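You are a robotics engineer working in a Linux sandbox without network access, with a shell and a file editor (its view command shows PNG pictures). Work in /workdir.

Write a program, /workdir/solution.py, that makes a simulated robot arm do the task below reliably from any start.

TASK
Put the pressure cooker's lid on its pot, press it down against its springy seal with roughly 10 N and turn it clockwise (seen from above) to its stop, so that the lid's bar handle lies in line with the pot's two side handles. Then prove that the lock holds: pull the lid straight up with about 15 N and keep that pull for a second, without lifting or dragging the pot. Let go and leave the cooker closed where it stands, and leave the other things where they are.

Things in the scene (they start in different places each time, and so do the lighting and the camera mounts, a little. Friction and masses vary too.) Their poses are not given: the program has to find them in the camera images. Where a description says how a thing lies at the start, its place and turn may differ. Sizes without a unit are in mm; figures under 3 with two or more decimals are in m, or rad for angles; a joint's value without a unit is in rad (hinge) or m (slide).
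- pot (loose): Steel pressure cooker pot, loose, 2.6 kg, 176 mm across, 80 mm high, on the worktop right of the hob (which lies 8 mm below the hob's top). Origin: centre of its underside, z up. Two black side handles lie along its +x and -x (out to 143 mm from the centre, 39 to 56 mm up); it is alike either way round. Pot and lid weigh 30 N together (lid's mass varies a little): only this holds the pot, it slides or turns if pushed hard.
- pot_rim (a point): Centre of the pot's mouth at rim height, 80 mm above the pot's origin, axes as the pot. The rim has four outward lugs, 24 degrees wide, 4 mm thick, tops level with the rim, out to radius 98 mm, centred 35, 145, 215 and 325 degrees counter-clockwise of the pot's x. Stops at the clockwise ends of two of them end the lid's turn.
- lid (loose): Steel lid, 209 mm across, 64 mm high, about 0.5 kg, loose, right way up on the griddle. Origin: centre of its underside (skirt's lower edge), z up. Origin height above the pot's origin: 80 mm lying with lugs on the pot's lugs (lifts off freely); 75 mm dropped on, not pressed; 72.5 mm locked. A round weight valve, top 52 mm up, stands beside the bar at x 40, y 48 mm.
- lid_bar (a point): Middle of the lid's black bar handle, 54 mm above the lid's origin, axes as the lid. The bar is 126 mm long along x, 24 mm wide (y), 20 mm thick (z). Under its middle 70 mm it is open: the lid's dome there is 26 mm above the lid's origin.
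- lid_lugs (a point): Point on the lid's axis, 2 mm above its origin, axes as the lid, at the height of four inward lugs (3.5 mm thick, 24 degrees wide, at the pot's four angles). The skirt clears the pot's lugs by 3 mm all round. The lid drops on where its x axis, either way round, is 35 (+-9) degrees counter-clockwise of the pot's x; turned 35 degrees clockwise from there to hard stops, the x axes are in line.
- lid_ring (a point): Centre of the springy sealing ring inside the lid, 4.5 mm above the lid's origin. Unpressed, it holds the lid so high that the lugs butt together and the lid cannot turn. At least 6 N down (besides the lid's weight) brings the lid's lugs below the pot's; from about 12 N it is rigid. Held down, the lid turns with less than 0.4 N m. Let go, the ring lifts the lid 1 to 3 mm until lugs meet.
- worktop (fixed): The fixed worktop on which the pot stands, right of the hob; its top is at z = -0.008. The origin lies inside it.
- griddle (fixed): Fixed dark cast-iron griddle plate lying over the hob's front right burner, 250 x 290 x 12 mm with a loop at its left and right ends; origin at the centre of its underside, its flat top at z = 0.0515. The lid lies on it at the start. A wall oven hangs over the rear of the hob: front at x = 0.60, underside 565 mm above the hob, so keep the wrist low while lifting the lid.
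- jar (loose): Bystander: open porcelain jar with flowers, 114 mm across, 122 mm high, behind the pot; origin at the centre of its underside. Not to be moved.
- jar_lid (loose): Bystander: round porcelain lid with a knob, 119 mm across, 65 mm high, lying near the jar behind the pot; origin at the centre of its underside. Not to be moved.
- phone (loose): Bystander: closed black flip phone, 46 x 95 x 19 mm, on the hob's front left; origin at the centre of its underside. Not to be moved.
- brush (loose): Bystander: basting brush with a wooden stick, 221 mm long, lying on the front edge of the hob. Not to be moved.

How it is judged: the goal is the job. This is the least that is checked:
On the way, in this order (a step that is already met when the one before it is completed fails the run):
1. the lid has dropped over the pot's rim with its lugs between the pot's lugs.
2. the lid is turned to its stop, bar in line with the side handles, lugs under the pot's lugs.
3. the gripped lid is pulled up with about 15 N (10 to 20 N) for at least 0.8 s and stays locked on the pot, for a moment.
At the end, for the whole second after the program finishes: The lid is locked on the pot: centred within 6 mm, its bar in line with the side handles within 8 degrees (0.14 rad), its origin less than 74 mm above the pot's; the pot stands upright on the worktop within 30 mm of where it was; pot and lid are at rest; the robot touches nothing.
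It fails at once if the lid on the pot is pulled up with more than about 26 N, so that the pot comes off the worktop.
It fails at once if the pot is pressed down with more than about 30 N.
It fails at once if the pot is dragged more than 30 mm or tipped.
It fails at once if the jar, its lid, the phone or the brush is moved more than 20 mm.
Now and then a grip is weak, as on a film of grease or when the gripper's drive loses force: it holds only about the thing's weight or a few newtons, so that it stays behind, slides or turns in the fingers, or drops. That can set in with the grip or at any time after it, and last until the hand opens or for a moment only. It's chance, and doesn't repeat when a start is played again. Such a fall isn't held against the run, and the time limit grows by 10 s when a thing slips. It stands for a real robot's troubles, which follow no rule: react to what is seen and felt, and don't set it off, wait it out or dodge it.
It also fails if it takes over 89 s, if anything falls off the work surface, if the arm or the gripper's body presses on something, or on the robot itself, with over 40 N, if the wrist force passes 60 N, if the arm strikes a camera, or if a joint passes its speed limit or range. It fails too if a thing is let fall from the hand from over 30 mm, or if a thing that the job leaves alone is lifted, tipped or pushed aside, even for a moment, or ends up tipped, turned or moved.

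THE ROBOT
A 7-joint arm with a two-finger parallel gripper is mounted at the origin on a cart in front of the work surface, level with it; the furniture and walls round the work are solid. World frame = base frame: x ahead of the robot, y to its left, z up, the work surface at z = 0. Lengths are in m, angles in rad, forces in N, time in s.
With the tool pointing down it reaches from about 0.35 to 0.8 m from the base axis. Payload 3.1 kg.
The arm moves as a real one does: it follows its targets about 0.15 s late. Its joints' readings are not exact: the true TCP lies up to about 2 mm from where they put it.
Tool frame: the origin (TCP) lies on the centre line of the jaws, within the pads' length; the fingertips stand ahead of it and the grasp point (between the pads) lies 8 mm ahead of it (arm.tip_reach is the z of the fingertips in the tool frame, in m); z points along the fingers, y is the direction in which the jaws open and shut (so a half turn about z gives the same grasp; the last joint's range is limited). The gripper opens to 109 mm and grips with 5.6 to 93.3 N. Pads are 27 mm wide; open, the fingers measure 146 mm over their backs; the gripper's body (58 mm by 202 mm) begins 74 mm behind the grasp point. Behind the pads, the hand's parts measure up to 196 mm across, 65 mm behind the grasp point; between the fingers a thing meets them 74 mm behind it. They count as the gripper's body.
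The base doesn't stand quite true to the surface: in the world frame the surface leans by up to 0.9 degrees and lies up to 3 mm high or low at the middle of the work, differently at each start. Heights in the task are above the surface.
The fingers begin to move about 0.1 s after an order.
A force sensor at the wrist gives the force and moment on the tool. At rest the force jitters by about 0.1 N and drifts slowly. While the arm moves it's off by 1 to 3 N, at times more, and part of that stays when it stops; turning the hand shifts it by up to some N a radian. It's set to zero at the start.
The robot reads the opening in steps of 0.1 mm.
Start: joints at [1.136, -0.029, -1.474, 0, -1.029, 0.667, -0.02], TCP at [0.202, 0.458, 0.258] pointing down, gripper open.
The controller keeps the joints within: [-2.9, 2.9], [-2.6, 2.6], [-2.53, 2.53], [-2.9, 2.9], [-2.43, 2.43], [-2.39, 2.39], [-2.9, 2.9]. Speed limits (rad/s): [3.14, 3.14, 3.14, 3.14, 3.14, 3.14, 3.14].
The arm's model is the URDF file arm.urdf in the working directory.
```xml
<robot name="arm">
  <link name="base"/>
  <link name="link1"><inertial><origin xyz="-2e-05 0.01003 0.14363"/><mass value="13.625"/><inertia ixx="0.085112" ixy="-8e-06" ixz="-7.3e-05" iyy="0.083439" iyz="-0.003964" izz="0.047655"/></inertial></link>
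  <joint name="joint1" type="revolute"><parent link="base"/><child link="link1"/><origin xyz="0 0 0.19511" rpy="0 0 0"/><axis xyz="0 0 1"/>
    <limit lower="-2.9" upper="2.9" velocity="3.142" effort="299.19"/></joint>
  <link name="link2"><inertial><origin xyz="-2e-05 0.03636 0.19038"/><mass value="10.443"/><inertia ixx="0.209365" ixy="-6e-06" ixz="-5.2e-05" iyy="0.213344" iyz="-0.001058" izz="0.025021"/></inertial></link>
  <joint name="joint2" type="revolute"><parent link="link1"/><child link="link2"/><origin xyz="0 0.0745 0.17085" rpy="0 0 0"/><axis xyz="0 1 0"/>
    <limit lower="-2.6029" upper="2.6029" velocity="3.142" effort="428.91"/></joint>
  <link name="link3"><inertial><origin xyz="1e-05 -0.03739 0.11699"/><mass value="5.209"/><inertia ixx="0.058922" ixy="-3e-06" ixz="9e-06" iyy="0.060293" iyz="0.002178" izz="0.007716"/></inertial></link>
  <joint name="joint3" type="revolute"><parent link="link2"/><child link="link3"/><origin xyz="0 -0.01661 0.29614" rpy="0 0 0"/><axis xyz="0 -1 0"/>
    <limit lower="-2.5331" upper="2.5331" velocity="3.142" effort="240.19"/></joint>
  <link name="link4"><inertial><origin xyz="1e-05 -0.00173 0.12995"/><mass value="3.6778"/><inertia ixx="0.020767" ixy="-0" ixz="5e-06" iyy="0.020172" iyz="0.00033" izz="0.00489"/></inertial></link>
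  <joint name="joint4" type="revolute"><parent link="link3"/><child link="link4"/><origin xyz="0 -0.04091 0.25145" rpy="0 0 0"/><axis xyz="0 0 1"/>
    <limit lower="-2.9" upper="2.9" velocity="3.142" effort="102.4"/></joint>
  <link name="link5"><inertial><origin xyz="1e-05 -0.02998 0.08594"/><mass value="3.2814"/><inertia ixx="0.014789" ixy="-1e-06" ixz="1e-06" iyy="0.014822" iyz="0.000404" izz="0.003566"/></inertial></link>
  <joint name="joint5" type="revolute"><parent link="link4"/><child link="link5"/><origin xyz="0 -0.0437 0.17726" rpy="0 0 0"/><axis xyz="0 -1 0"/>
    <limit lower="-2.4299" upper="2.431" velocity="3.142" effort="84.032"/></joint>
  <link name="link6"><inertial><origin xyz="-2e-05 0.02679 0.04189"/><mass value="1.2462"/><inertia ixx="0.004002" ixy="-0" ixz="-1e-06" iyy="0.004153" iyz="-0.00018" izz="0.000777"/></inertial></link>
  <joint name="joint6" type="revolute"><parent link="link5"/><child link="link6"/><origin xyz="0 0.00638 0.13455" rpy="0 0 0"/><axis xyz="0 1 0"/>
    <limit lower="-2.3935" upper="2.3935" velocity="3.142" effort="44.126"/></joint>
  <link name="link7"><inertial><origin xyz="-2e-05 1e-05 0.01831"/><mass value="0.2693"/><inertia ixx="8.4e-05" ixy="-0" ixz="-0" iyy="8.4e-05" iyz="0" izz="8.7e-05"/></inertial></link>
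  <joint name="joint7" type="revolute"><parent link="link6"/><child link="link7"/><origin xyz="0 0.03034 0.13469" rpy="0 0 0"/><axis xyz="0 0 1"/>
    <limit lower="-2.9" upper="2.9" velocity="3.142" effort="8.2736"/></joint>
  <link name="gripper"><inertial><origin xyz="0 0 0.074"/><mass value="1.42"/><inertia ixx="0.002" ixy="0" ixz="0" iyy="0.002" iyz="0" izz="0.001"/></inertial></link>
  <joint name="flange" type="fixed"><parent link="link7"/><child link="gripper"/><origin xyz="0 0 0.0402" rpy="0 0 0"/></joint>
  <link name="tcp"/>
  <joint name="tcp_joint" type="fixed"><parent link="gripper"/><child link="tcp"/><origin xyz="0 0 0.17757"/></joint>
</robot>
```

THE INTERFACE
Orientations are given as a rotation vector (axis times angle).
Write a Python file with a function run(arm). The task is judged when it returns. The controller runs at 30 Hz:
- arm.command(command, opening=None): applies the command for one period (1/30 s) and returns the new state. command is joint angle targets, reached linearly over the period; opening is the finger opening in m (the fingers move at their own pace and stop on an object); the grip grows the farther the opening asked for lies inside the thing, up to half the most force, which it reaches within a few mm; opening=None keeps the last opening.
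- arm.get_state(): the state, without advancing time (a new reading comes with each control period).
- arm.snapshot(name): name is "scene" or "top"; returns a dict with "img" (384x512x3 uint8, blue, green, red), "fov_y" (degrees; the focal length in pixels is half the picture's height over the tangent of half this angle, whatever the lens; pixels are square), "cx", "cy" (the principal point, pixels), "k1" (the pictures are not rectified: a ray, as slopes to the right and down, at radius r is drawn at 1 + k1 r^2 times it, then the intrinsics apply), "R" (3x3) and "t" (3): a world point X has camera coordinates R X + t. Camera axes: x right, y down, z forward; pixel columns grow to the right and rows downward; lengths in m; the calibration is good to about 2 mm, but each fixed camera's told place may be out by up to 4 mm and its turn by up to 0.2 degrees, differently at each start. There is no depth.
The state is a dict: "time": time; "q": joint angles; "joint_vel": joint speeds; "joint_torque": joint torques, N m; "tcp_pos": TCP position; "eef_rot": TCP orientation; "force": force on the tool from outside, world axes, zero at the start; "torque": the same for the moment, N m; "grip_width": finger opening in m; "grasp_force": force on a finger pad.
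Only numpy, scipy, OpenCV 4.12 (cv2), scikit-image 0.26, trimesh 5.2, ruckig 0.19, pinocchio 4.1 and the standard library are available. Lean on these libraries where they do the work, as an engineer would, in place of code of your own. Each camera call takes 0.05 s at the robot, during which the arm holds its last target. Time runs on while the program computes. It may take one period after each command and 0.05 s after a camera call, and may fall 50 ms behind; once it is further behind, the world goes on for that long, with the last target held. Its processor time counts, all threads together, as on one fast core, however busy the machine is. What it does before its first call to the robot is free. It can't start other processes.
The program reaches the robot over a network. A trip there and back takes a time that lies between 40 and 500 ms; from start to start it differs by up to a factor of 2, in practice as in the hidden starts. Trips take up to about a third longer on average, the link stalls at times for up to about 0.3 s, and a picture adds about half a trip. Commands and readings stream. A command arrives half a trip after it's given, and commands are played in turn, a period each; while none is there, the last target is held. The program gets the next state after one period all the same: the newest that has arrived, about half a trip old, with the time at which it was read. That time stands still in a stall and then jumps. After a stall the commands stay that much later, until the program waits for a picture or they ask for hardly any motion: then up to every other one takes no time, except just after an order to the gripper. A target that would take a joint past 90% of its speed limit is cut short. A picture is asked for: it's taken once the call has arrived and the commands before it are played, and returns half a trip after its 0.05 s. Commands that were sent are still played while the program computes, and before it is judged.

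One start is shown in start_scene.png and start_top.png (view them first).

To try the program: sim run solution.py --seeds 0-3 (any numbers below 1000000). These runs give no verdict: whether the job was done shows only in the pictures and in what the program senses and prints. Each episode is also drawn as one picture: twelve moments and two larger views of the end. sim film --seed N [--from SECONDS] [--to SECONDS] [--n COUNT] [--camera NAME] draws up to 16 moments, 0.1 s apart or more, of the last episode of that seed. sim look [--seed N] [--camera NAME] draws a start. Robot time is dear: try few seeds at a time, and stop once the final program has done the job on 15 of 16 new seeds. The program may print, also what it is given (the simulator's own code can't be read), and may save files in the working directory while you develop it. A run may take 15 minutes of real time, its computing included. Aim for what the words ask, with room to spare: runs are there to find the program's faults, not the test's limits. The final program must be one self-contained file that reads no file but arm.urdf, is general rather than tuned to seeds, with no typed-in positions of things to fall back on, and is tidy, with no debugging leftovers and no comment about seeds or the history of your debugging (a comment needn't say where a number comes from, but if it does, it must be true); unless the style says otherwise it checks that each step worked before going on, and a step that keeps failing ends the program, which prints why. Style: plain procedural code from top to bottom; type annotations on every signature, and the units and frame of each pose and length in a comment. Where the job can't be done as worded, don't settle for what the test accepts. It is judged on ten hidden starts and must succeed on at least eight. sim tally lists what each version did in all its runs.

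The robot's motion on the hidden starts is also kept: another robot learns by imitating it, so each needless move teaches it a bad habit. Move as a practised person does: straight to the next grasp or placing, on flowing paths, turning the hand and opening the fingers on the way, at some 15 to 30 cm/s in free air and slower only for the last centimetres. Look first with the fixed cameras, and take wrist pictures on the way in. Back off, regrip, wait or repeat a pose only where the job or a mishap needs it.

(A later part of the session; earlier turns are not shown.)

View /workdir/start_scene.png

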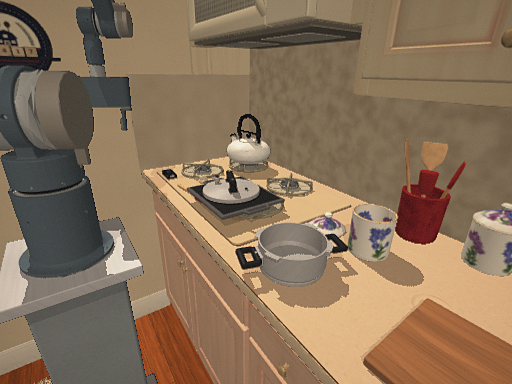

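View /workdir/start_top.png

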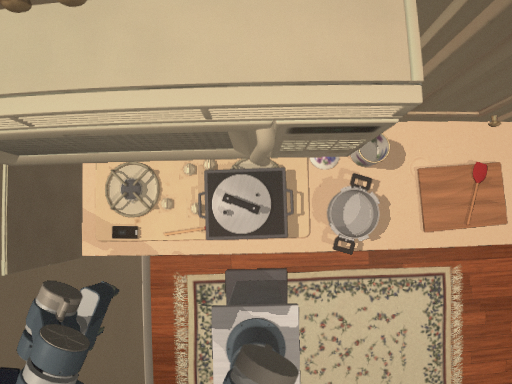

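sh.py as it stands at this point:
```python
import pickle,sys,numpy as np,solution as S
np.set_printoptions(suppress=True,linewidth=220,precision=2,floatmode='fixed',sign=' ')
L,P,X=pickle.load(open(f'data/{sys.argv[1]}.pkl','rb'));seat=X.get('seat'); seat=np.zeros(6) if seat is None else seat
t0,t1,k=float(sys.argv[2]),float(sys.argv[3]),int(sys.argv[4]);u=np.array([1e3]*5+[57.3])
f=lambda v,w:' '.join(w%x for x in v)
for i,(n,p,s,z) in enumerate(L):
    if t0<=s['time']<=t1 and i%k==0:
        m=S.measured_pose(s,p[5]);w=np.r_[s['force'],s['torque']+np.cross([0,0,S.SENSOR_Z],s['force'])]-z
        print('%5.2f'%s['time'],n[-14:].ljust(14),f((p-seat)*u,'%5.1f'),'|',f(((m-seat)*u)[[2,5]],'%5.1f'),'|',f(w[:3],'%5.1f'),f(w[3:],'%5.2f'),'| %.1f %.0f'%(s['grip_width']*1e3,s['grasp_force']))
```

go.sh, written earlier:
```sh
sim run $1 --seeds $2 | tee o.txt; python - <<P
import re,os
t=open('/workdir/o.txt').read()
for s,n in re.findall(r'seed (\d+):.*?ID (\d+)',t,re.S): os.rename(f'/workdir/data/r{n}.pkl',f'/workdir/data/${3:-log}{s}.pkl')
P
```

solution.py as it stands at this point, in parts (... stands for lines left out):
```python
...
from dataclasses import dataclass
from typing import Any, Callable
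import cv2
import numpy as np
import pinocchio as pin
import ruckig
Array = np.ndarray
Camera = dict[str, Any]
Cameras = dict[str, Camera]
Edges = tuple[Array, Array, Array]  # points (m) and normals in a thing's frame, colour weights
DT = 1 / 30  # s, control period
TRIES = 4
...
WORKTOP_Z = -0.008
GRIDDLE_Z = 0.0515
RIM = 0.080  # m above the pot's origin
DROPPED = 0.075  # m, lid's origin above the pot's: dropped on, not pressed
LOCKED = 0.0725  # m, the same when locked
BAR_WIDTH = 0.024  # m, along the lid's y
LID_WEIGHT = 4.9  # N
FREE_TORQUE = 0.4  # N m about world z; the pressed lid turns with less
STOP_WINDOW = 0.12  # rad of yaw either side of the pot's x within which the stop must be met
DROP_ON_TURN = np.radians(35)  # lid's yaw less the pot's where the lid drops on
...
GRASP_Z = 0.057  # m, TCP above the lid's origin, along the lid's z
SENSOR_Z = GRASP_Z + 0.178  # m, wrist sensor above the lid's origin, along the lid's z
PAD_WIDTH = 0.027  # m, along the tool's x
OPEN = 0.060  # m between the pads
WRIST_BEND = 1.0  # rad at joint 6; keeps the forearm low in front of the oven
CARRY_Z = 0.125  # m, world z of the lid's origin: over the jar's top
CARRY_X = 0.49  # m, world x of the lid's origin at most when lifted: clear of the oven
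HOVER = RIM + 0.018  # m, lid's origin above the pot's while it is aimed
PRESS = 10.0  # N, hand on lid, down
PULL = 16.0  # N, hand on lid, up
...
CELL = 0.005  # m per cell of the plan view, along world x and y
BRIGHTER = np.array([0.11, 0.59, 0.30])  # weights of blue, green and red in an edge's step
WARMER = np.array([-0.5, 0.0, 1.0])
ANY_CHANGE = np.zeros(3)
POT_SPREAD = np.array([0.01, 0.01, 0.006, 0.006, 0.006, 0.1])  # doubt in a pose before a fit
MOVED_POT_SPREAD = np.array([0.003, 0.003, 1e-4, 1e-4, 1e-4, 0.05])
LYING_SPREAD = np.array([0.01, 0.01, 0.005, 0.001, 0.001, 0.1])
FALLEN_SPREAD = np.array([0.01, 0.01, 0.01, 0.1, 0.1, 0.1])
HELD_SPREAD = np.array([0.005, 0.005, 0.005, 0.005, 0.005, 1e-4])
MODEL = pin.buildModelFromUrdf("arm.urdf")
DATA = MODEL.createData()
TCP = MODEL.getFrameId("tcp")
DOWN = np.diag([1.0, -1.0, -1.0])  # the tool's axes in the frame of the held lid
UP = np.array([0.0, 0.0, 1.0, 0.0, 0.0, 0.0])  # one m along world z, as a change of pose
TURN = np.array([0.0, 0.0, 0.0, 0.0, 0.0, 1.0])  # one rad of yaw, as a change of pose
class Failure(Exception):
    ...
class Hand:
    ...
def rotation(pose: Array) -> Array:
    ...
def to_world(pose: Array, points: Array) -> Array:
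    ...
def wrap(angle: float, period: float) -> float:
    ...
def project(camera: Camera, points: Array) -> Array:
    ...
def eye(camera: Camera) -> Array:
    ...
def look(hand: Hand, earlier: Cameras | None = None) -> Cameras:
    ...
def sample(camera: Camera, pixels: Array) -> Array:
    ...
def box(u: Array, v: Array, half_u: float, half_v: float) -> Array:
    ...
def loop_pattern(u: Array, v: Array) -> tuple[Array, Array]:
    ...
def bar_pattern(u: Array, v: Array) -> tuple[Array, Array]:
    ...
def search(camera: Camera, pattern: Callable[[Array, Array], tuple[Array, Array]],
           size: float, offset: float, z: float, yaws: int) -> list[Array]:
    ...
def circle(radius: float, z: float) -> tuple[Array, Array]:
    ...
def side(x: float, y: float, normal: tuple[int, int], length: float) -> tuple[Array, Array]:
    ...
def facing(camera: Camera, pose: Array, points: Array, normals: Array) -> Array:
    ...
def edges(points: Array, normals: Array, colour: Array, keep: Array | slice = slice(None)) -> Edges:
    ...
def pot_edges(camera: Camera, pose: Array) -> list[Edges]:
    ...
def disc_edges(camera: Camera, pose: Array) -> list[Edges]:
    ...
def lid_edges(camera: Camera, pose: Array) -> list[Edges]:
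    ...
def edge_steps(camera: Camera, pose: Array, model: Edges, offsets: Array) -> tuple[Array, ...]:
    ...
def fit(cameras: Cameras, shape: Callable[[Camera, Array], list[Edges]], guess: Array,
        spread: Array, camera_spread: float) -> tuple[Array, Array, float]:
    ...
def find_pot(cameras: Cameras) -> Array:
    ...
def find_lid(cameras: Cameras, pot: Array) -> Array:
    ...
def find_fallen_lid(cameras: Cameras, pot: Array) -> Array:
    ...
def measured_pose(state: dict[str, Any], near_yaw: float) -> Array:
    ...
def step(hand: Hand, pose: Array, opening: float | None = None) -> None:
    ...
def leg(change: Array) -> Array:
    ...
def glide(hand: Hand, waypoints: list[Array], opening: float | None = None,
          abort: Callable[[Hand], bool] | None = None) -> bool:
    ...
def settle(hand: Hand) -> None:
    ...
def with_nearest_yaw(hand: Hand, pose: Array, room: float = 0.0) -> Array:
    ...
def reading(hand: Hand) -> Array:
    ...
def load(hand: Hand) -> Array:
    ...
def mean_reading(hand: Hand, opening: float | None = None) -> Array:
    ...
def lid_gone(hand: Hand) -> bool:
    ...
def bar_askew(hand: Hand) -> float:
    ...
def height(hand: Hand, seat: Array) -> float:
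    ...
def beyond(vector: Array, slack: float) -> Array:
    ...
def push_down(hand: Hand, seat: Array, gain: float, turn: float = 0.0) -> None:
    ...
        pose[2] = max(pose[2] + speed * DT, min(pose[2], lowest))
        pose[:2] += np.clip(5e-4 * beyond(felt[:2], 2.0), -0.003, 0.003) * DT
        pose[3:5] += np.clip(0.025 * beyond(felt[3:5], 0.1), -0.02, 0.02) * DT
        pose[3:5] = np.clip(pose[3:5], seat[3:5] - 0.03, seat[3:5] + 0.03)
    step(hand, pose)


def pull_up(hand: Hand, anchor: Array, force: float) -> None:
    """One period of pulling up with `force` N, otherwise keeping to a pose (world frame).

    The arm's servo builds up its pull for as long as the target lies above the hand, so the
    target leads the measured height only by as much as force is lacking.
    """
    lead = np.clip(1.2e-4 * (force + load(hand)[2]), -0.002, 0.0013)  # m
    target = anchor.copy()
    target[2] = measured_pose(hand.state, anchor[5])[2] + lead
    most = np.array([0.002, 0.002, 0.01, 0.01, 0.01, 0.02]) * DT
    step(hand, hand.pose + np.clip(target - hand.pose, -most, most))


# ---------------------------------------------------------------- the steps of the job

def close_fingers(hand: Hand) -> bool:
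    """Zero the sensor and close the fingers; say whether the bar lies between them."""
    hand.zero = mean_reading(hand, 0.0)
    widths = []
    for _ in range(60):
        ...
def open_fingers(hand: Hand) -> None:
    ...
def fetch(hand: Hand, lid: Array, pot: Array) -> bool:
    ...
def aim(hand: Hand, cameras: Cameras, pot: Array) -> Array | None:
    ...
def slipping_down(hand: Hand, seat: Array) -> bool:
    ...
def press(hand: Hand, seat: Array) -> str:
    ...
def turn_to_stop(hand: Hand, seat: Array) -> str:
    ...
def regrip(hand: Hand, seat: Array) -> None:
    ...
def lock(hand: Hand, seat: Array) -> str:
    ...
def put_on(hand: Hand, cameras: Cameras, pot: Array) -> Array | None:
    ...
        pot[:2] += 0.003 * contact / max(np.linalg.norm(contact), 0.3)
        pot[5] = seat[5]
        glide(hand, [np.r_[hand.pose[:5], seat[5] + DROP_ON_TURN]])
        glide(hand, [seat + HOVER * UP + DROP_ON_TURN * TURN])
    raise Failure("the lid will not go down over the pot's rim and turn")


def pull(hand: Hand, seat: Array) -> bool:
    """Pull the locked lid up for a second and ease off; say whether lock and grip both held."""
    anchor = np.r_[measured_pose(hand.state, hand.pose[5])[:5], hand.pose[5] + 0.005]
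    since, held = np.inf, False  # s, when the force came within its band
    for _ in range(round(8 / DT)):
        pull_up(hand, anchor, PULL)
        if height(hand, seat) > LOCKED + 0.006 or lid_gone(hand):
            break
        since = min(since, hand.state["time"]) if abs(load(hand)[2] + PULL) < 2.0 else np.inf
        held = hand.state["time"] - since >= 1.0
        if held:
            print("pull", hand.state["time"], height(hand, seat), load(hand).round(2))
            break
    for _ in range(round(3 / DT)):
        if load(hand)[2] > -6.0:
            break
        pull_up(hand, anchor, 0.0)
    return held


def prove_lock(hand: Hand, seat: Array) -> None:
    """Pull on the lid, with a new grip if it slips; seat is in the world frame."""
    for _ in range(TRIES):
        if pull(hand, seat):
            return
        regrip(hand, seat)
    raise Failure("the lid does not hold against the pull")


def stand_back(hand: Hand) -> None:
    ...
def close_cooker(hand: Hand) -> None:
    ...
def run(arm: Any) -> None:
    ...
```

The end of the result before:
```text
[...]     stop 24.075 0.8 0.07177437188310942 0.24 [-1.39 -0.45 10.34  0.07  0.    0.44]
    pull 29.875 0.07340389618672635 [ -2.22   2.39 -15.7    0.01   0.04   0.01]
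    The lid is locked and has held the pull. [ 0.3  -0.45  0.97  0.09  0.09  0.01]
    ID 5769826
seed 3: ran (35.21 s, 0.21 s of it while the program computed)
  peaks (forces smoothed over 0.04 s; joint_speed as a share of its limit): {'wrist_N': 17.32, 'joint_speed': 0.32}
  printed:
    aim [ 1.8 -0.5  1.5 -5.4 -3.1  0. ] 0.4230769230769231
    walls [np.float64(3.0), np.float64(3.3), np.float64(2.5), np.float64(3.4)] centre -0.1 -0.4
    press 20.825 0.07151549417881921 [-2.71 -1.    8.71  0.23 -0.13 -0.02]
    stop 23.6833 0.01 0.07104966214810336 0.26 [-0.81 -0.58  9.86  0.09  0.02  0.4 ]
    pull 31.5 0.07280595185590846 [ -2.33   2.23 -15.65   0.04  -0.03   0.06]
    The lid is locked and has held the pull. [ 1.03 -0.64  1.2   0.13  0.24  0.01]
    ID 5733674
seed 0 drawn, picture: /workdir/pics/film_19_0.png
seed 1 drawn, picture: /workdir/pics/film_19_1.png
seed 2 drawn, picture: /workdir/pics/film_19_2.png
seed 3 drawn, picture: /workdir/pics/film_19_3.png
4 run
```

```bash
cd /workdir; python sh.py pr3 23.3 36 4;python sh.py pr1 21.8 28 4
```

```text
23.36 n<turn_to_stop  -0.2  -0.1  69.3   8.4  -1.9  -0.2 |  71.0   0.7 |   0.1  -0.1  10.2  0.10  0.10  0.26 | 23.8 47
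23.49 n<turn_to_stop  -0.2  -0.1  69.3   8.4  -1.8  -0.5 |  71.0   0.4 |  -0.2   0.0  10.0  0.09  0.05  0.25 | 23.8 47
23.61 n<turn_to_stop  -0.2  -0.1  69.3   8.5  -1.8  -0.8 |  71.1   0.1 |  -0.5  -0.3   9.9  0.09  0.06  0.38 | 23.8 47
23.76 pull_up<pull    -0.1  -0.2  70.0   7.8  -2.5  -0.9 |  71.1  -0.1 |  -1.1  -0.9   9.9  0.06  0.03  0.48 | 23.8 47
23.88 pull_up<pull     0.2  -0.5  71.3   6.5  -3.8  -0.8 |  71.1  -0.4 |  -1.3  -0.8  10.0  0.06 -0.05  0.43 | 23.8 47
24.00 pull_up<pull     0.5  -0.7  72.4   5.1  -5.1  -0.7 |  71.1  -0.5 |  -1.3  -1.0  10.1  0.08 -0.03  0.51 | 23.8 47
24.13 pull_up<pull     0.7  -0.8  72.6   4.6  -5.6  -0.7 |  71.5  -0.5 |  -1.5  -0.9   8.2  0.08 -0.05  0.45 | 23.8 47
24.28 pull_up<pull     1.0  -0.8  73.7   4.6  -5.6  -0.7 |  72.4  -0.4 |  -1.3  -1.4   6.0  0.16  0.02  0.39 | 23.8 47
24.42 pull_up<pull     1.3  -0.8  73.9   4.6  -5.6  -0.7 |  72.6  -0.4 |  -1.2  -1.6   5.6  0.17  0.01  0.39 | 23.8 47
24.56 pull_up<pull     1.5  -0.8  74.0   4.6  -5.6  -0.7 |  72.7  -0.4 |  -0.4  -2.4   3.9  0.20  0.06  0.36 | 23.8 47
24.68 pull_up<pull     1.8  -0.8  74.0   4.6  -5.6  -0.7 |  72.7  -0.6 |   0.9  -3.5   0.5  0.21  0.04  0.27 | 23.8 47
24.82 pull_up<pull     2.1  -0.8  74.1   4.6  -5.6  -0.7 |  72.8  -0.7 |   1.8  -3.8  -3.6  0.17  0.06  0.16 | 23.8 47
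24.95 pull_up<pull     2.3  -0.8  74.0   4.6  -5.6  -0.7 |  72.8  -0.7 |   2.1  -3.6  -6.6  0.08 -0.00  0.08 | 23.8 47
25.09 pull_up<pull     2.3  -0.8  73.5   4.6  -5.6  -0.7 |  72.8  -0.7 |   2.4  -3.6 -11.0  0.04  0.03  0.05 | 23.8 47
25.23 pull_up<pull     2.3  -0.8  73.2   4.6  -5.6  -0.7 |  72.8  -0.8 |   2.2  -2.4 -13.0 -0.16 -0.09 -0.01 | 23.8 47
25.36 pull_up<pull     2.3  -0.8  73.2   4.6  -5.6  -0.7 |  72.8  -0.8 |   2.2  -2.3 -12.3 -0.19 -0.10 -0.01 | 23.8 47
25.49 pull_up<pull     2.3  -0.8  73.3   4.6  -5.6  -0.7 |  72.8  -0.8 |   1.5  -1.7 -12.0 -0.21 -0.14 -0.03 | 23.8 47
25.61 pull_up<pull     2.3  -0.8  73.2   4.6  -5.6  -0.7 |  72.8  -0.7 |   1.0  -1.3 -12.4 -0.23 -0.17 -0.05 | 23.8 47
25.76 pull_up<pull     2.3  -0.8  73.2   4.6  -5.6  -0.7 |  72.8  -0.7 |   0.6  -0.8 -12.7 -0.26 -0.17 -0.07 | 23.8 47
25.89 pull_up<pull     2.3  -0.8  73.2   4.6  -5.6  -0.7 |  72.8  -0.7 |   0.2  -0.5 -12.9 -0.28 -0.19 -0.09 | 23.8 47
26.02 pull_up<pull     2.3  -0.8  73.1   4.6  -5.6  -0.7 |  72.8  -0.7 |  -0.0  -0.2 -13.2 -0.26 -0.15 -0.10 | 23.8 47
26.15 pull_up<pull     2.3  -0.8  73.1   4.6  -5.6  -0.7 |  72.8  -0.7 |  -0.3   0.1 -13.3 -0.29 -0.16 -0.12 | 23.8 47
26.29 pull_up<pull     2.3  -0.8  73.1   4.6  -5.6  -0.7 |  72.8  -0.7 |  -0.7   0.3 -13.4 -0.29 -0.20 -0.12 | 23.8 47
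26.42 pull_up<pull     2.3  -0.8  73.1   4.6  -5.6  -0.7 |  72.8  -0.7 |  -1.2   0.8 -13.2 -0.28 -0.18 -0.11 | 23.8 47
26.56 pull_up<pull     2.3  -0.8  73.2   4.6  -5.6  -0.7 |  72.8  -0.7 |  -1.9   1.4 -12.7 -0.30 -0.21 -0.12 | 23.8 47
26.69 pull_up<pull     2.3  -0.8  73.2   4.6  -5.6  -0.7 |  72.8  -0.7 |  -2.3   1.9 -12.4 -0.30 -0.18 -0.13 | 23.8 47
26.82 pull_up<pull     2.3  -0.8  73.2   4.6  -5.6  -0.7 |  72.8  -0.7 |  -2.5   1.9 -12.5 -0.23 -0.17 -0.05 | 23.8 47
26.93 pull_up<pull     2.3  -0.8  73.2   4.6  -5.6  -0.7 |  72.8  -0.7 |  -2.9   2.2 -12.6 -0.24 -0.18 -0.04 | 23.8 47
27.09 pull_up<pull     2.3  -0.8  73.2   4.6  -5.6  -0.7 |  72.8  -0.6 |  -2.7   2.1 -13.2 -0.14 -0.13  0.01 | 23.8 47
27.23 pull_up<pull     2.3  -0.8  73.1   4.6  -5.6  -0.7 |  72.8  -0.6 |  -2.6   2.2 -13.2 -0.13 -0.09  0.01 | 23.8 47
27.36 pull_up<pull     2.3  -0.8  73.1   4.6  -5.6  -0.7 |  72.8  -0.6 |  -2.7   2.6 -13.3 -0.10 -0.10  0.00 | 23.8 47
27.48 pull_up<pull     2.3  -0.8  73.1   4.6  -5.6  -0.7 |  72.8  -0.6 |  -2.6   2.7 -13.5 -0.11 -0.09  0.01 | 23.8 47
27.61 pull_up<pull     2.3  -0.8  73.0   4.6  -5.6  -0.7 |  72.8  -0.6 |  -2.2   2.3 -13.8 -0.02 -0.04  0.01 | 23.8 47
27.75 pull_up<pull     2.3  -0.8  73.1   4.6  -5.6  -0.7 |  72.8  -0.6 |  -2.2   2.4 -13.8 -0.02 -0.08  0.01 | 23.8 47
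27.89 pull_up<pull     2.3  -0.8  73.1   4.6  -5.6  -0.7 |  72.8  -0.6 |  -2.3   2.2 -13.8 -0.00 -0.08  0.00 | 23.8 47
28.00 pull_up<pull     2.3  -0.8  73.1   4.6  -5.6  -0.7 |  72.8  -0.6 |  -2.2   2.1 -13.9  0.01 -0.06  0.01 | 23.8 47
28.15 pull_up<pull     2.3  -0.8  73.0   4.6  -5.6  -0.7 |  72.8  -0.6 |  -2.3   2.2 -13.8  0.00 -0.07  0.00 | 23.8 47
28.29 pull_up<pull     2.3  -0.8  73.1   4.6  -5.6  -0.7 |  72.8  -0.6 |  -2.2   2.1 -13.7  0.01 -0.07  0.01 | 23.8 47
28.42 pull_up<pull     2.3  -0.8  73.1   4.6  -5.6  -0.7 |  72.8  -0.6 |  -2.3   2.2 -13.8  0.02 -0.07 -0.01 | 23.8 47
28.55 pull_up<pull     2.3  -0.8  73.1   4.6  -5.6  -0.7 |  72.8  -0.6 |  -2.3   2.2 -13.8 -0.01 -0.09  0.00 | 23.8 47
28.69 pull_up<pull     2.3  -0.8  73.1   4.6  -5.6  -0.7 |  72.8  -0.6 |  -2.4   2.1 -13.7  0.01 -0.09 -0.00 | 23.8 47
28.82 pull_up<pull     2.3  -0.8  73.1   4.6  -5.6  -0.7 |  72.8  -0.6 |  -2.3   2.3 -13.9 -0.01 -0.06 -0.01 | 23.8 47
28.96 pull_up<pull     2.3  -0.8  73.0   4.6  -5.6  -0.7 |  72.8  -0.6 |  -2.3   2.2 -13.8 -0.00 -0.08  0.02 | 23.8 47
29.08 pull_up<pull     2.3  -0.8  73.0   4.6  -5.6  -0.7 |  72.8  -0.6 |  -2.2   2.1 -13.8  0.00 -0.04  0.00 | 23.8 47
29.22 pull_up<pull     2.3  -0.8  73.1   4.6  -5.6  -0.7 |  72.8  -0.6 |  -2.3   2.1 -13.8  0.01 -0.06 -0.01 | 23.8 47
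29.33 pull_up<pull     2.3  -0.8  73.1   4.6  -5.6  -0.7 |  72.8  -0.6 |  -2.3   2.1 -13.8  0.03 -0.07  0.00 | 23.8 47
29.48 pull_up<pull     2.3  -0.8  73.1   4.6  -5.6  -0.7 |  72.8  -0.6 |  -2.3   2.2 -13.8  0.01 -0.06 -0.01 | 23.8 47
29.62 pull_up<pull     2.3  -0.8  73.1   4.6  -5.6  -0.7 |  72.8  -0.6 |  -2.3   2.1 -13.9  0.01 -0.06  0.01 | 23.8 47
29.76 pull_up<pull     2.3  -0.8  73.0   4.6  -5.6  -0.7 |  72.8  -0.6 |  -2.3   2.2 -14.1  0.01 -0.07  0.00 | 23.8 47
29.88 pull_up<pull     2.3  -0.8  73.0   4.6  -5.6  -0.7 |  72.8  -0.6 |  -2.2   2.2 -14.1 -0.01 -0.06  0.01 | 23.8 47
30.01 pull_up<pull     2.3  -0.8  73.0   4.6  -5.6  -0.7 |  72.8  -0.6 |  -2.3   2.1 -14.1  0.02 -0.07  0.01 | 23.8 47
30.16 pull_up<pull     2.3  -0.8  73.0   4.6  -5.6  -0.7 |  72.8  -0.6 |  -2.5   2.3 -14.0  0.02 -0.07 -0.01 | 23.8 47
30.28 pull_up<pull     2.3  -0.8  73.0   4.6  -5.6  -0.7 |  72.8  -0.6 |  -2.4   2.3 -13.9  0.02 -0.06  0.03 | 23.8 47
30.43 pull_up<pull     2.3  -0.8  73.0   4.6  -5.6  -0.7 |  72.8  -0.6 |  -2.5   2.3 -14.0  0.02 -0.06  0.05 | 23.8 47
30.56 pull_up<pull     2.3  -0.8  73.0   4.6  -5.6  -0.7 |  72.8  -0.6 |  -2.5   2.3 -14.1  0.03 -0.05  0.09 | 23.8 47
30.68 pull_up<pull     2.3  -0.8  73.0   4.6  -5.6  -0.7 |  72.8  -0.7 |  -2.5   2.4 -14.1 -0.00 -0.06  0.09 | 23.8 47
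30.82 pull_up<pull     2.3  -0.8  72.9   4.6  -5.6  -0.7 |  72.8  -0.7 |  -2.0   2.0 -15.2  0.02 -0.02  0.09 | 23.8 47
30.96 pull_up<pull     2.3  -0.8  72.8   4.6  -5.6  -0.7 |  72.8  -0.7 |  -1.9   1.8 -15.8  0.03 -0.03  0.06 | 23.8 47
31.09 pull_up<pull     2.3  -0.8  72.8   4.6  -5.6  -0.7 |  72.8  -0.7 |  -2.1   2.0 -15.8  0.04 -0.04  0.07 | 23.8 47
31.22 pull_up<pull     2.3  -0.8  72.8   4.6  -5.6  -0.7 |  72.8  -0.7 |  -2.3   2.2 -15.7  0.01 -0.04  0.07 | 23.8 47
31.33 pull_up<pull     2.3  -0.8  72.8   4.6  -5.6  -0.7 |  72.8  -0.7 |  -2.3   2.1 -15.8  0.04 -0.02  0.08 | 23.8 47
31.48 pull_up<pull     2.3  -0.8  72.8   4.6  -5.6  -0.7 |  72.8  -0.7 |  -2.3   2.2 -15.8  0.04 -0.03  0.07 | 23.8 47
31.61 pull_up<pull     2.3  -0.8  71.8   4.6  -5.6  -0.7 |  72.8  -0.7 |  -2.3   2.2 -15.8  0.03 -0.03  0.07 | 23.8 47
31.76 pull_up<pull     2.3  -0.8  70.9   4.6  -5.6  -0.7 |  72.8  -0.7 |  -2.2   1.8 -16.2  0.13  0.01  0.06 | 23.8 47
31.89 pull_up<pull     2.3  -0.8  70.8   4.6  -5.6  -0.7 |  72.8  -0.7 |  -1.8   1.7 -15.8  0.29  0.15  0.04 | 23.8 47
32.02 pull_up<pull     2.3  -0.8  71.3   4.6  -5.6  -0.7 |  72.8  -0.7 |  -2.7   2.7 -11.4  0.27  0.14  0.02 | 23.8 47
32.14 pull_up<pull     2.3  -0.8  71.6   4.6  -5.6  -0.7 |  72.8  -0.7 |  -2.9   2.7 -10.2  0.28  0.11  0.02 | 23.8 47
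32.29 pull_up<pull     2.3  -0.8  71.6   4.6  -5.6  -0.7 |  72.8  -0.7 |  -3.1   2.8  -9.1  0.29  0.10  0.00 | 23.8 47
32.42 pull_up<pull     2.3  -0.8  71.9   4.6  -5.6  -0.7 |  72.8  -0.7 |  -3.4   2.9  -6.9  0.31  0.09  0.03 | 23.8 47
32.56 s<close_cooker   2.3  -0.8  72.1   4.6  -5.6  -0.7 |  72.8  -0.7 |  -3.2   2.7  -5.2  0.33  0.11  0.02 | 23.8 47
32.67 s<close_cooker   2.3  -0.8  72.1   4.6  -5.6  -0.7 |  72.8  -0.7 |  -2.9   2.4  -4.4  0.31  0.11  0.02 | 23.8 47
32.83 s<close_cooker   2.3  -0.8  72.1   4.6  -5.6  -0.7 |  74.6  -0.7 |   0.9  -0.8   1.4  0.11  0.13  0.01 | 34.8 0
32.96 e<close_cooker   2.3  -0.8  72.5   4.6  -5.6  -0.7 |  73.1  -0.7 |  -0.2  -0.3  -0.5  0.13  0.01  0.01 | 56.7 0
33.09 e<close_cooker   2.3  -0.8  77.9   4.6  -5.6  -0.7 |  73.6  -0.7 |   0.4  -0.1   0.8 -0.01  0.08  0.01 | 59.8 0
33.23 e<close_cooker   2.3  -0.8  92.5   4.6  -5.6  -0.7 |  72.8  -0.7 |   0.0   0.1  -0.2 -0.04  0.01  0.00 | 60.0 0
33.35 e<close_cooker   2.3  -0.8 112.0   4.6  -5.6  -0.7 |  75.2  -0.7 |  -0.2  -1.2  -1.0  0.27 -0.01  0.01 | 60.0 0
33.48 e<close_cooker   2.3  -0.8 129.9   4.6  -5.6  -0.7 |  91.2  -0.7 |  -0.8  -1.1   0.1  0.25 -0.18  0.01 | 60.0 0
33.62 e<close_cooker   2.3  -0.8 139.9   4.6  -5.6  -0.7 | 113.1  -0.6 |   1.1  -0.1   0.3  0.02  0.25 -0.00 | 60.0 0
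33.75 e<close_cooker   2.3  -0.8 142.0   4.6  -5.6  -0.7 | 131.1  -0.7 |   1.0  -0.3   1.0  0.05  0.26  0.02 | 60.0 0
21.86 n<turn_to_stop  -0.2  -0.0  68.4   3.2   8.1   0.8 |  70.4   1.5 |  -0.4  -0.1  10.2 -0.04  0.10  0.23 | 23.8 47
21.98 n<turn_to_stop  -0.2  -0.0  68.4   3.2   8.1   0.5 |  70.4   1.2 |  -0.6  -0.4   9.7  0.03  0.03  0.25 | 23.8 47
22.12 n<turn_to_stop  -0.2  -0.0  68.4   3.2   8.2   0.2 |  70.4   0.9 |  -0.3  -0.1   9.6 -0.03  0.10  0.27 | 23.8 47
22.26 n<turn_to_stop  -0.2  -0.0  68.4   3.2   8.2  -0.1 |  70.4   0.7 |  -0.0   0.2   9.9 -0.03  0.15  0.39 | 23.8 47
22.39 pull_up<pull     0.1  -0.3  69.7   1.8   6.9   0.0 |  70.4   0.4 |   0.1   0.9  10.2 -0.02  0.10  0.45 | 23.8 47
22.52 pull_up<pull     0.4  -0.6  71.0   0.5   5.5   0.1 |  70.4   0.3 |  -0.1   0.9  10.4  0.01  0.06  0.48 | 23.8 47
22.67 pull_up<pull     0.6  -0.8  71.7  -0.2   4.2   0.1 |  70.5   0.3 |   0.1   0.4   8.7  0.06  0.10  0.49 | 23.8 47
22.79 pull_up<pull     0.9  -1.1  72.6  -0.2   2.9   0.1 |  71.6   0.3 |   0.0   0.9   6.4  0.08  0.19  0.39 | 23.8 47
22.93 pull_up<pull     1.2  -1.3  73.2  -0.2   1.5   0.1 |  71.9   0.3 |   0.8   0.3   4.9  0.13  0.27  0.37 | 23.8 47
23.05 pull_up<pull     1.4  -1.3  73.3  -0.2   1.2   0.1 |  72.0   0.3 |   2.5  -0.2   0.2  0.09  0.30  0.28 | 23.8 47
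23.18 pull_up<pull     1.7  -1.3  73.3  -0.2   1.2   0.1 |  72.0   0.2 |   4.3  -0.1  -3.2  0.07  0.35  0.12 | 23.8 47
23.32 pull_up<pull     2.0  -1.3  73.3  -0.2   1.2   0.1 |  72.0   0.2 |   4.6   0.7  -3.7  0.01  0.27  0.09 | 23.8 47
23.46 pull_up<pull     2.2  -1.3  73.3  -0.2   1.2   0.1 |  72.0   0.1 |   4.6   0.7  -4.8 -0.07  0.23  0.08 | 23.8 47
23.59 pull_up<pull     2.5  -1.3  73.0  -0.2   1.2   0.1 |  72.0   0.1 |   4.2  -0.1  -8.7 -0.11  0.16  0.03 | 23.8 47
23.73 pull_up<pull     2.8  -1.3  72.5  -0.2   1.2   0.1 |  72.0   0.1 |   2.6  -0.4 -13.1 -0.20 -0.10  0.03 | 23.8 47
23.87 pull_up<pull     3.0  -1.3  72.4  -0.2   1.2   0.1 |  72.0   0.1 |   2.0   0.4 -12.3 -0.31 -0.13  0.02 | 23.8 47
23.99 pull_up<pull     3.0  -1.3  72.6  -0.2   1.2   0.1 |  72.0   0.1 |   1.2   1.3 -11.2 -0.41 -0.18  0.02 | 23.8 47
24.12 pull_up<pull     3.0  -1.3  72.6  -0.2   1.2   0.1 |  72.0   0.1 |  -0.0   2.0 -10.8 -0.34 -0.22 -0.01 | 23.8 47
24.26 pull_up<pull     3.0  -1.3  72.6  -0.2   1.2   0.1 |  72.0   0.1 |  -0.7   2.6 -11.5 -0.37 -0.25 -0.02 | 23.8 47
24.38 pull_up<pull     3.0  -1.3  72.6  -0.2   1.2   0.1 |  72.0   0.1 |  -2.0   2.1 -12.0 -0.37 -0.29 -0.03 | 23.8 47
24.53 pull_up<pull     3.0  -1.3  72.5  -0.2   1.2   0.1 |  72.0   0.1 |  -3.5   1.8 -12.0 -0.37 -0.33 -0.04 | 23.8 47
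24.66 pull_up<pull     3.0  -1.3  72.5  -0.2   1.2   0.1 |  72.0   0.1 |  -4.4   2.0 -12.3 -0.35 -0.31 -0.06 | 23.8 47
24.80 pull_up<pull     3.0  -1.3  72.4  -0.2   1.2   0.1 |  72.0   0.1 |  -3.7   1.2 -13.3 -0.13 -0.14 -0.03 | 23.8 47
24.93 pull_up<pull     3.0  -1.3  72.4  -0.2   1.2   0.1 |  72.0   0.1 |  -4.5   1.2 -13.2 -0.10 -0.18 -0.04 | 23.8 47
25.06 pull_up<pull     3.0  -1.3  72.4  -0.2   1.2   0.1 |  72.0   0.1 |  -3.8   1.1 -13.7 -0.01 -0.08 -0.02 | 23.8 47
25.19 pull_up<pull     3.0  -1.3  72.3  -0.2   1.2   0.1 |  72.0   0.1 |  -3.6   1.0 -13.7  0.04  0.00 -0.01 | 23.8 47
25.32 pull_up<pull     3.0  -1.3  72.3  -0.2   1.2   0.1 |  72.0   0.1 |  -3.7   1.2 -13.7  0.03  0.01 -0.01 | 23.8 47
25.47 pull_up<pull     3.0  -1.3  72.3  -0.2   1.2   0.1 |  72.0   0.1 |  -4.3   1.2 -13.9  0.02 -0.05 -0.02 | 23.8 47
25.60 pull_up<pull     3.0  -1.3  72.2  -0.2   1.2   0.1 |  72.0   0.1 |  -3.4   0.7 -14.7  0.08  0.09 -0.02 | 23.8 47
25.73 pull_up<pull     3.0  -1.3  72.2  -0.2   1.2   0.1 |  72.0   0.1 |  -3.6   0.6 -14.7  0.09  0.10 -0.01 | 23.8 47
25.87 pull_up<pull     3.0  -1.3  72.2  -0.2   1.2   0.1 |  72.0   0.1 |  -3.9   0.7 -14.8  0.05  0.07 -0.01 | 23.8 47
25.98 pull_up<pull     3.0  -1.3  72.2  -0.2   1.2   0.1 |  72.0   0.1 |  -3.9   0.7 -14.9  0.05  0.07 -0.01 | 23.8 47
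26.12 pull_up<pull     3.0  -1.3  72.2  -0.2   1.2   0.1 |  72.0   0.1 |  -4.0   0.6 -14.7  0.05  0.09 -0.02 | 23.8 47
26.23 pull_up<pull     3.0  -1.3  72.2  -0.2   1.2   0.1 |  72.0   0.1 |  -4.0   0.4 -14.7  0.09  0.10  0.00 | 23.8 47
26.38 pull_up<pull     3.0  -1.3  72.2  -0.2   1.2   0.1 |  72.0   0.1 |  -4.2   0.4 -14.6  0.06  0.06 -0.01 | 23.8 47
26.52 pull_up<pull     3.0  -1.3  72.2  -0.2   1.2   0.1 |  72.0   0.1 |  -4.2   0.4 -14.9  0.09  0.08 -0.01 | 23.8 47
26.67 pull_up<pull     3.0  -1.3  70.9  -0.2   1.2   0.1 |  72.0   0.1 |  -3.5   0.3 -15.1  0.11  0.12 -0.01 | 23.8 47
26.79 pull_up<pull     3.0  -1.3  70.2  -0.2   1.2   0.1 |  72.0   0.1 |  -4.2   0.9 -15.0  0.07  0.10 -0.01 | 23.8 47
26.80 pull_up<pull     3.0  -1.3  70.2  -0.2   1.2   0.1 |  72.0   0.1 |  -4.3   0.8 -15.0  0.11  0.06 -0.01 | 23.8 47
27.06 pull_up<pull     3.0  -1.3  70.7  -0.2   1.2   0.1 |  72.0   0.1 |  -4.0   1.7 -10.3  0.23  0.26 -0.01 | 23.8 47
27.19 pull_up<pull     3.0  -1.3  70.9  -0.2   1.2   0.1 |  72.0   0.1 |  -4.0   1.6  -9.1  0.24  0.28 -0.03 | 23.8 47
27.32 pull_up<pull     3.0  -1.3  71.0  -0.2   1.2   0.1 |  72.0   0.1 |  -4.2   1.9  -7.9  0.23  0.27 -0.04 | 23.8 47
27.45 pull_up<pull     3.0  -1.3  71.2  -0.2   1.2   0.1 |  72.0   0.2 |  -4.3   2.1  -6.3  0.22  0.28 -0.02 | 23.8 47
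27.60 s<close_cooker   3.0  -1.3  71.2  -0.2   1.2   0.1 |  72.0   0.2 |  -3.6   1.5  -5.2  0.26  0.28 -0.01 | 23.8 47
27.72 s<close_cooker   3.0  -1.3  71.2  -0.2   1.2   0.1 |  72.1   0.2 |  -4.5   2.7  -1.2 -0.34 -0.62 -0.02 | 24.5 0
27.85 e<close_cooker   3.0  -1.3  71.3  -0.2   1.2   0.1 |  74.0   0.2 |  -0.4  -0.2   1.3  0.01 -0.08 -0.01 | 45.7 0
28.00 e<close_cooker   3.0  -1.3  73.4  -0.2   1.2   0.1 |  72.4   0.2 |  -0.6  -0.1   0.4  0.03 -0.10  0.01 | 59.3 0
```

```bash
cd /workdir; python - <<'E'
s=open('solution.py').read()
def cut(a,b,new):
    global s
    i=s.index(a);j=s.index(b,i);s=s[:i]+new+s[j:]
cut('def pull_up(','# ---------------------------------------------------------------- the steps','''def pull_up(hand: Hand, force: float) -> None:
    """One period of pulling straight up with `force` N.

    The arm's servo builds up its pull for as long as the target lies above the hand, so the
    target leads the measured pose only by as much as force is lacking.
    """
    give = np.array([1e-4, 1e-4, 1.2e-4, 5e-4, 5e-4, 5e-3])  # m per N and rad per N m
    lead = give * (load(hand) + force * UP)
    lead[2] = np.clip(lead[2], -0.002, 0.0013)  # m
    target = measured_pose(hand.state, hand.pose[5]) + lead
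    most = np.array([0.004, 0.004, 0.01, 0.015, 0.015, 0.02]) * DT  # m and rad per period
    step(hand, hand.pose + np.clip(target - hand.pose, -most, most))


''')
cut('def pull(','def prove_lock','''def pull(hand: Hand, seat: Array) -> bool:
    """Pull the locked lid up for a second and ease off; say whether lock and grip both held."""
    trim = 1.5  # N asked for on top, against the friction in the joints
    since, held = np.inf, False  # s, when the force came within its band
    for _ in range(round(8 / DT)):
        pull_up(hand, PULL + trim)
        if height(hand, seat) > LOCKED + 0.006 or lid_gone(hand):
            break
        lack = PULL + load(hand)[2]  # N
        if hand.fresh and lack < 5.0:
            trim = np.clip(trim + 0.8 * lack * DT, -3.0, 4.0)
        since = min(since, hand.state["time"]) if abs(lack) < 2.0 else np.inf
        held = hand.state["time"] - since >= 1.0
        if held:
            print("pull", hand.state["time"], height(hand, seat), load(hand).round(2))
            break
    for _ in range(round(3 / DT)):
        if load(hand)[2] > -7.0:
            break
        pull_up(hand, -5.0)
    return held


''')
s=s.replace("        if load(hand)[2] > -7.0:\n            break\n        pull_up(hand, -5.0)","        if load(hand)[2] > -6.0:\n            break\n        pull_up(hand, -3.0)")
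open('solution.py','w').write(s)
E
cat > pu.py <<'E'
import pickle,sys,numpy as np,solution as S
for n in sys.argv[1:]:
    L,P,X=pickle.load(open(f'data/{n}.pkl','rb'))
    W=np.array([np.r_[s['force'],s['torque']+np.cross([0,0,S.SENSOR_Z],s['force'])]-z for k,p,s,z in L if k.startswith('pull_up')])
    if len(W): print(n,' '.join('%.0f'%-w for w in W[::5,2]),'| max %.1f lat %.1f mom %.2f'%(-W[:,2].min(),np.linalg.norm(W[:,:2],axis=1).max(),np.linalg.norm(W[:,3:5],axis=1).max()))
E
bash go.sh dev.py 4-9; python pu.py log{4..9}
```

```text
seed 4: ran (19.95 s, 0.23 s of it while the program computed)
  peaks (forces smoothed over 0.04 s; joint_speed as a share of its limit): {'wrist_N': 18.76, 'joint_speed': 0.3}
  printed:
    aim [-4.6  1.5 -1.7 -2.8 -2.3 -0. ] 0.5480769230769231
    press 10.3667 0.07034898749482274 [-2.11  0.92  8.5   0.05 -0.   -0.02]
    stop 13.3667 -0.33 0.06970389988807901 0.23 [-0.19  0.33 10.33 -0.05  0.06  0.43]
    pull 16.7333 0.07133800337196322 [  1.12  -0.99 -17.15  -0.19  -0.18  -0.  ]
    The lid is locked and has held the pull. [-0.06 -0.46  1.19  0.11 -0.   -0.01]
    ID 6007818
seed 5: ran (19.43 s, 0.23 s of it while the program computed)
  peaks (forces smoothed over 0.04 s; joint_speed as a share of its limit): {'wrist_N': 17.74, 'joint_speed': 0.42}
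  printed:
    aim [-1.   0.   1.8  4.   3.4  0. ] 0.5891089108910891
    press 10.05 0.07305385642293485 [-0.7   0.64  8.53  0.22 -0.18 -0.02]
    stop 12.4667 1.06 0.07224484804454806 0.26 [-0.07 -0.73  9.98  0.03  0.15  0.43]
    pull 16.2917 0.07397916546387837 [  1.43  -1.16 -17.12  -0.2   -0.26  -0.02]
    The lid is locked and has held the pull. [ 1.12  0.31  1.92 -0.1   0.25  0.03]
    ID 5835876
seed 6: ran (19.35 s, 0.22 s of it while the program computed)
  peaks (forces smoothed over 0.04 s; joint_speed as a share of its limit): {'wrist_N': 19.28, 'joint_speed': 0.41}
  printed:
    aim [-0.2 -1.1 -0.2  1.4  3.8 -0. ] 0.6119402985074627
    press 9.8083 0.07194765614827145 [-1.48  1.05  8.74  0.26 -0.02 -0.02]
    stop 12.4083 0.72 0.0714745421783666 0.2 [-1.44 -1.58 10.25  0.02 -0.03  0.42]
    pull 16.0833 0.07310232008630888 [  0.92  -0.99 -17.04  -0.24  -0.16  -0.04]
    The lid is locked and has held the pull. [ 0.06 -0.48  0.54  0.1   0.01 -0.01]
    ID 5730108
seed 7: ran (20.77 s, 0.23 s of it while the program computed)
  peaks (forces smoothed over 0.04 s; joint_speed as a share of its limit): {'wrist_N': 19.65, 'joint_speed': 0.26}
  printed:
    aim [ 1.7  0.6 -1.1  0.6 -4.6 -0. ] 0.529126213592233
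    press 10.225 0.07156175469180828 [-1.03  1.33  8.61  0.25  0.1   0.05]
    stop 13.1833 0.26 0.07122313442939927 0.22 [-0.94  0.14 10.19 -0.02  0.    0.38]
    pull 17.5417 0.07271860078772234 [  0.81  -1.07 -16.73  -0.22  -0.16   0.01]
    The lid is locked and has held the pull. [ 0.09 -0.04  1.54 -0.03  0.03  0.  ]
    ID 5703569
seed 8: ran (20.56 s, 0.18 s of it while the program computed)
  peaks (forces smoothed over 0.04 s; joint_speed as a share of its limit): {'wrist_N': 18.51, 'joint_speed': 0.25}
  printed:
    aim [ 0.2  0.1  0.5  5.9 -5.  -0. ] 0.5170731707317073
    press 9.95 0.07279189529293958 [-1.83  1.55  8.53  0.02  0.18  0.  ]
    stop 13.1667 -0.58 0.07209792055051607 0.24 [-0.07  0.95  9.67 -0.06  0.09  0.43]
    pull 17.2917 0.07384713646087951 [  0.87  -0.42 -16.68  -0.2   -0.18   0.01]
    The lid is locked and has held the pull. [-1.22  0.51  1.23 -0.11 -0.29  0.  ]
    ID 5872651
seed 9: ran (18.98 s, 0.19 s of it while the program computed)
  peaks (forces smoothed over 0.04 s; joint_speed as a share of its limit): {'wrist_N': 19.04, 'joint_speed': 0.22}
  printed:
    aim [-1.2  0.8 -0.7  3.3  0.1 -0. ] 0.6666666666666666
    press 9.35 0.07306575881102675 [-1.55  1.11  8.59 -0.1  -0.    0.02]
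    stop 11.825 0.63 0.07233245919557749 0.25 [-0.86 -0.03 10.31 -0.14 -0.08  0.43]
    pull 15.8167 0.07412031116306311 [  1.27  -0.48 -16.76  -0.34  -0.21   0.03]
    The lid is locked and has held the pull. [ 0.03 -0.78  0.81  0.21 -0.01 -0.01]
    ID 5836663
seed 4 drawn, picture: /workdir/pics/film_25_4.png
seed 5 drawn, picture: /workdir/pics/film_25_5.png
seed 6 drawn, picture: /workdir/pics/film_25_6.png
seed 7 drawn, picture: /workdir/pics/film_25_7.png
seed 8 drawn, picture: /workdir/pics/film_25_8.png
seed 9 drawn, picture: /workdir/pics/film_25_9.png
6 run
log4 -10 -10 -10 -8 -7 -6 -6 -3 0 4 8 11 14 16 18 17 17 17 17 17 17 17 14 7 | max 18.0 lat 4.0 mom 0.33
log5 -10 -10 -10 -8 -8 -7 -7 -6 -6 -5 -1 3 7 11 14 16 17 17 17 17 17 17 17 17 16 9 | max 18.3 lat 4.5 mom 0.38
log6 -10 -10 -10 -8 -6 -5 -4 0 3 7 11 14 15 17 17 19 18 17 18 18 17 17 17 16 11 | max 18.9 lat 3.9 mom 0.35
log7 -10 -10 -10 -10 -7 -7 -6 -6 -6 -5 -2 3 6 9 13 14 17 18 19 19 18 18 18 17 17 17 17 16 12 5 | max 19.4 lat 3.9 mom 0.40
log8 -10 -10 -10 -9 -7 -6 -5 -5 -4 0 5 7 12 14 15 17 18 19 18 17 17 17 17 17 17 17 16 15 | max 19.2 lat 3.8 mom 0.39
log9 -10 -11 -9 -8 -7 -7 -6 -5 -4 1 6 8 12 14 17 18 19 19 17 17 17 17 17 17 17 16 11 | max 19.4 lat 4.0 mom 0.49
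```

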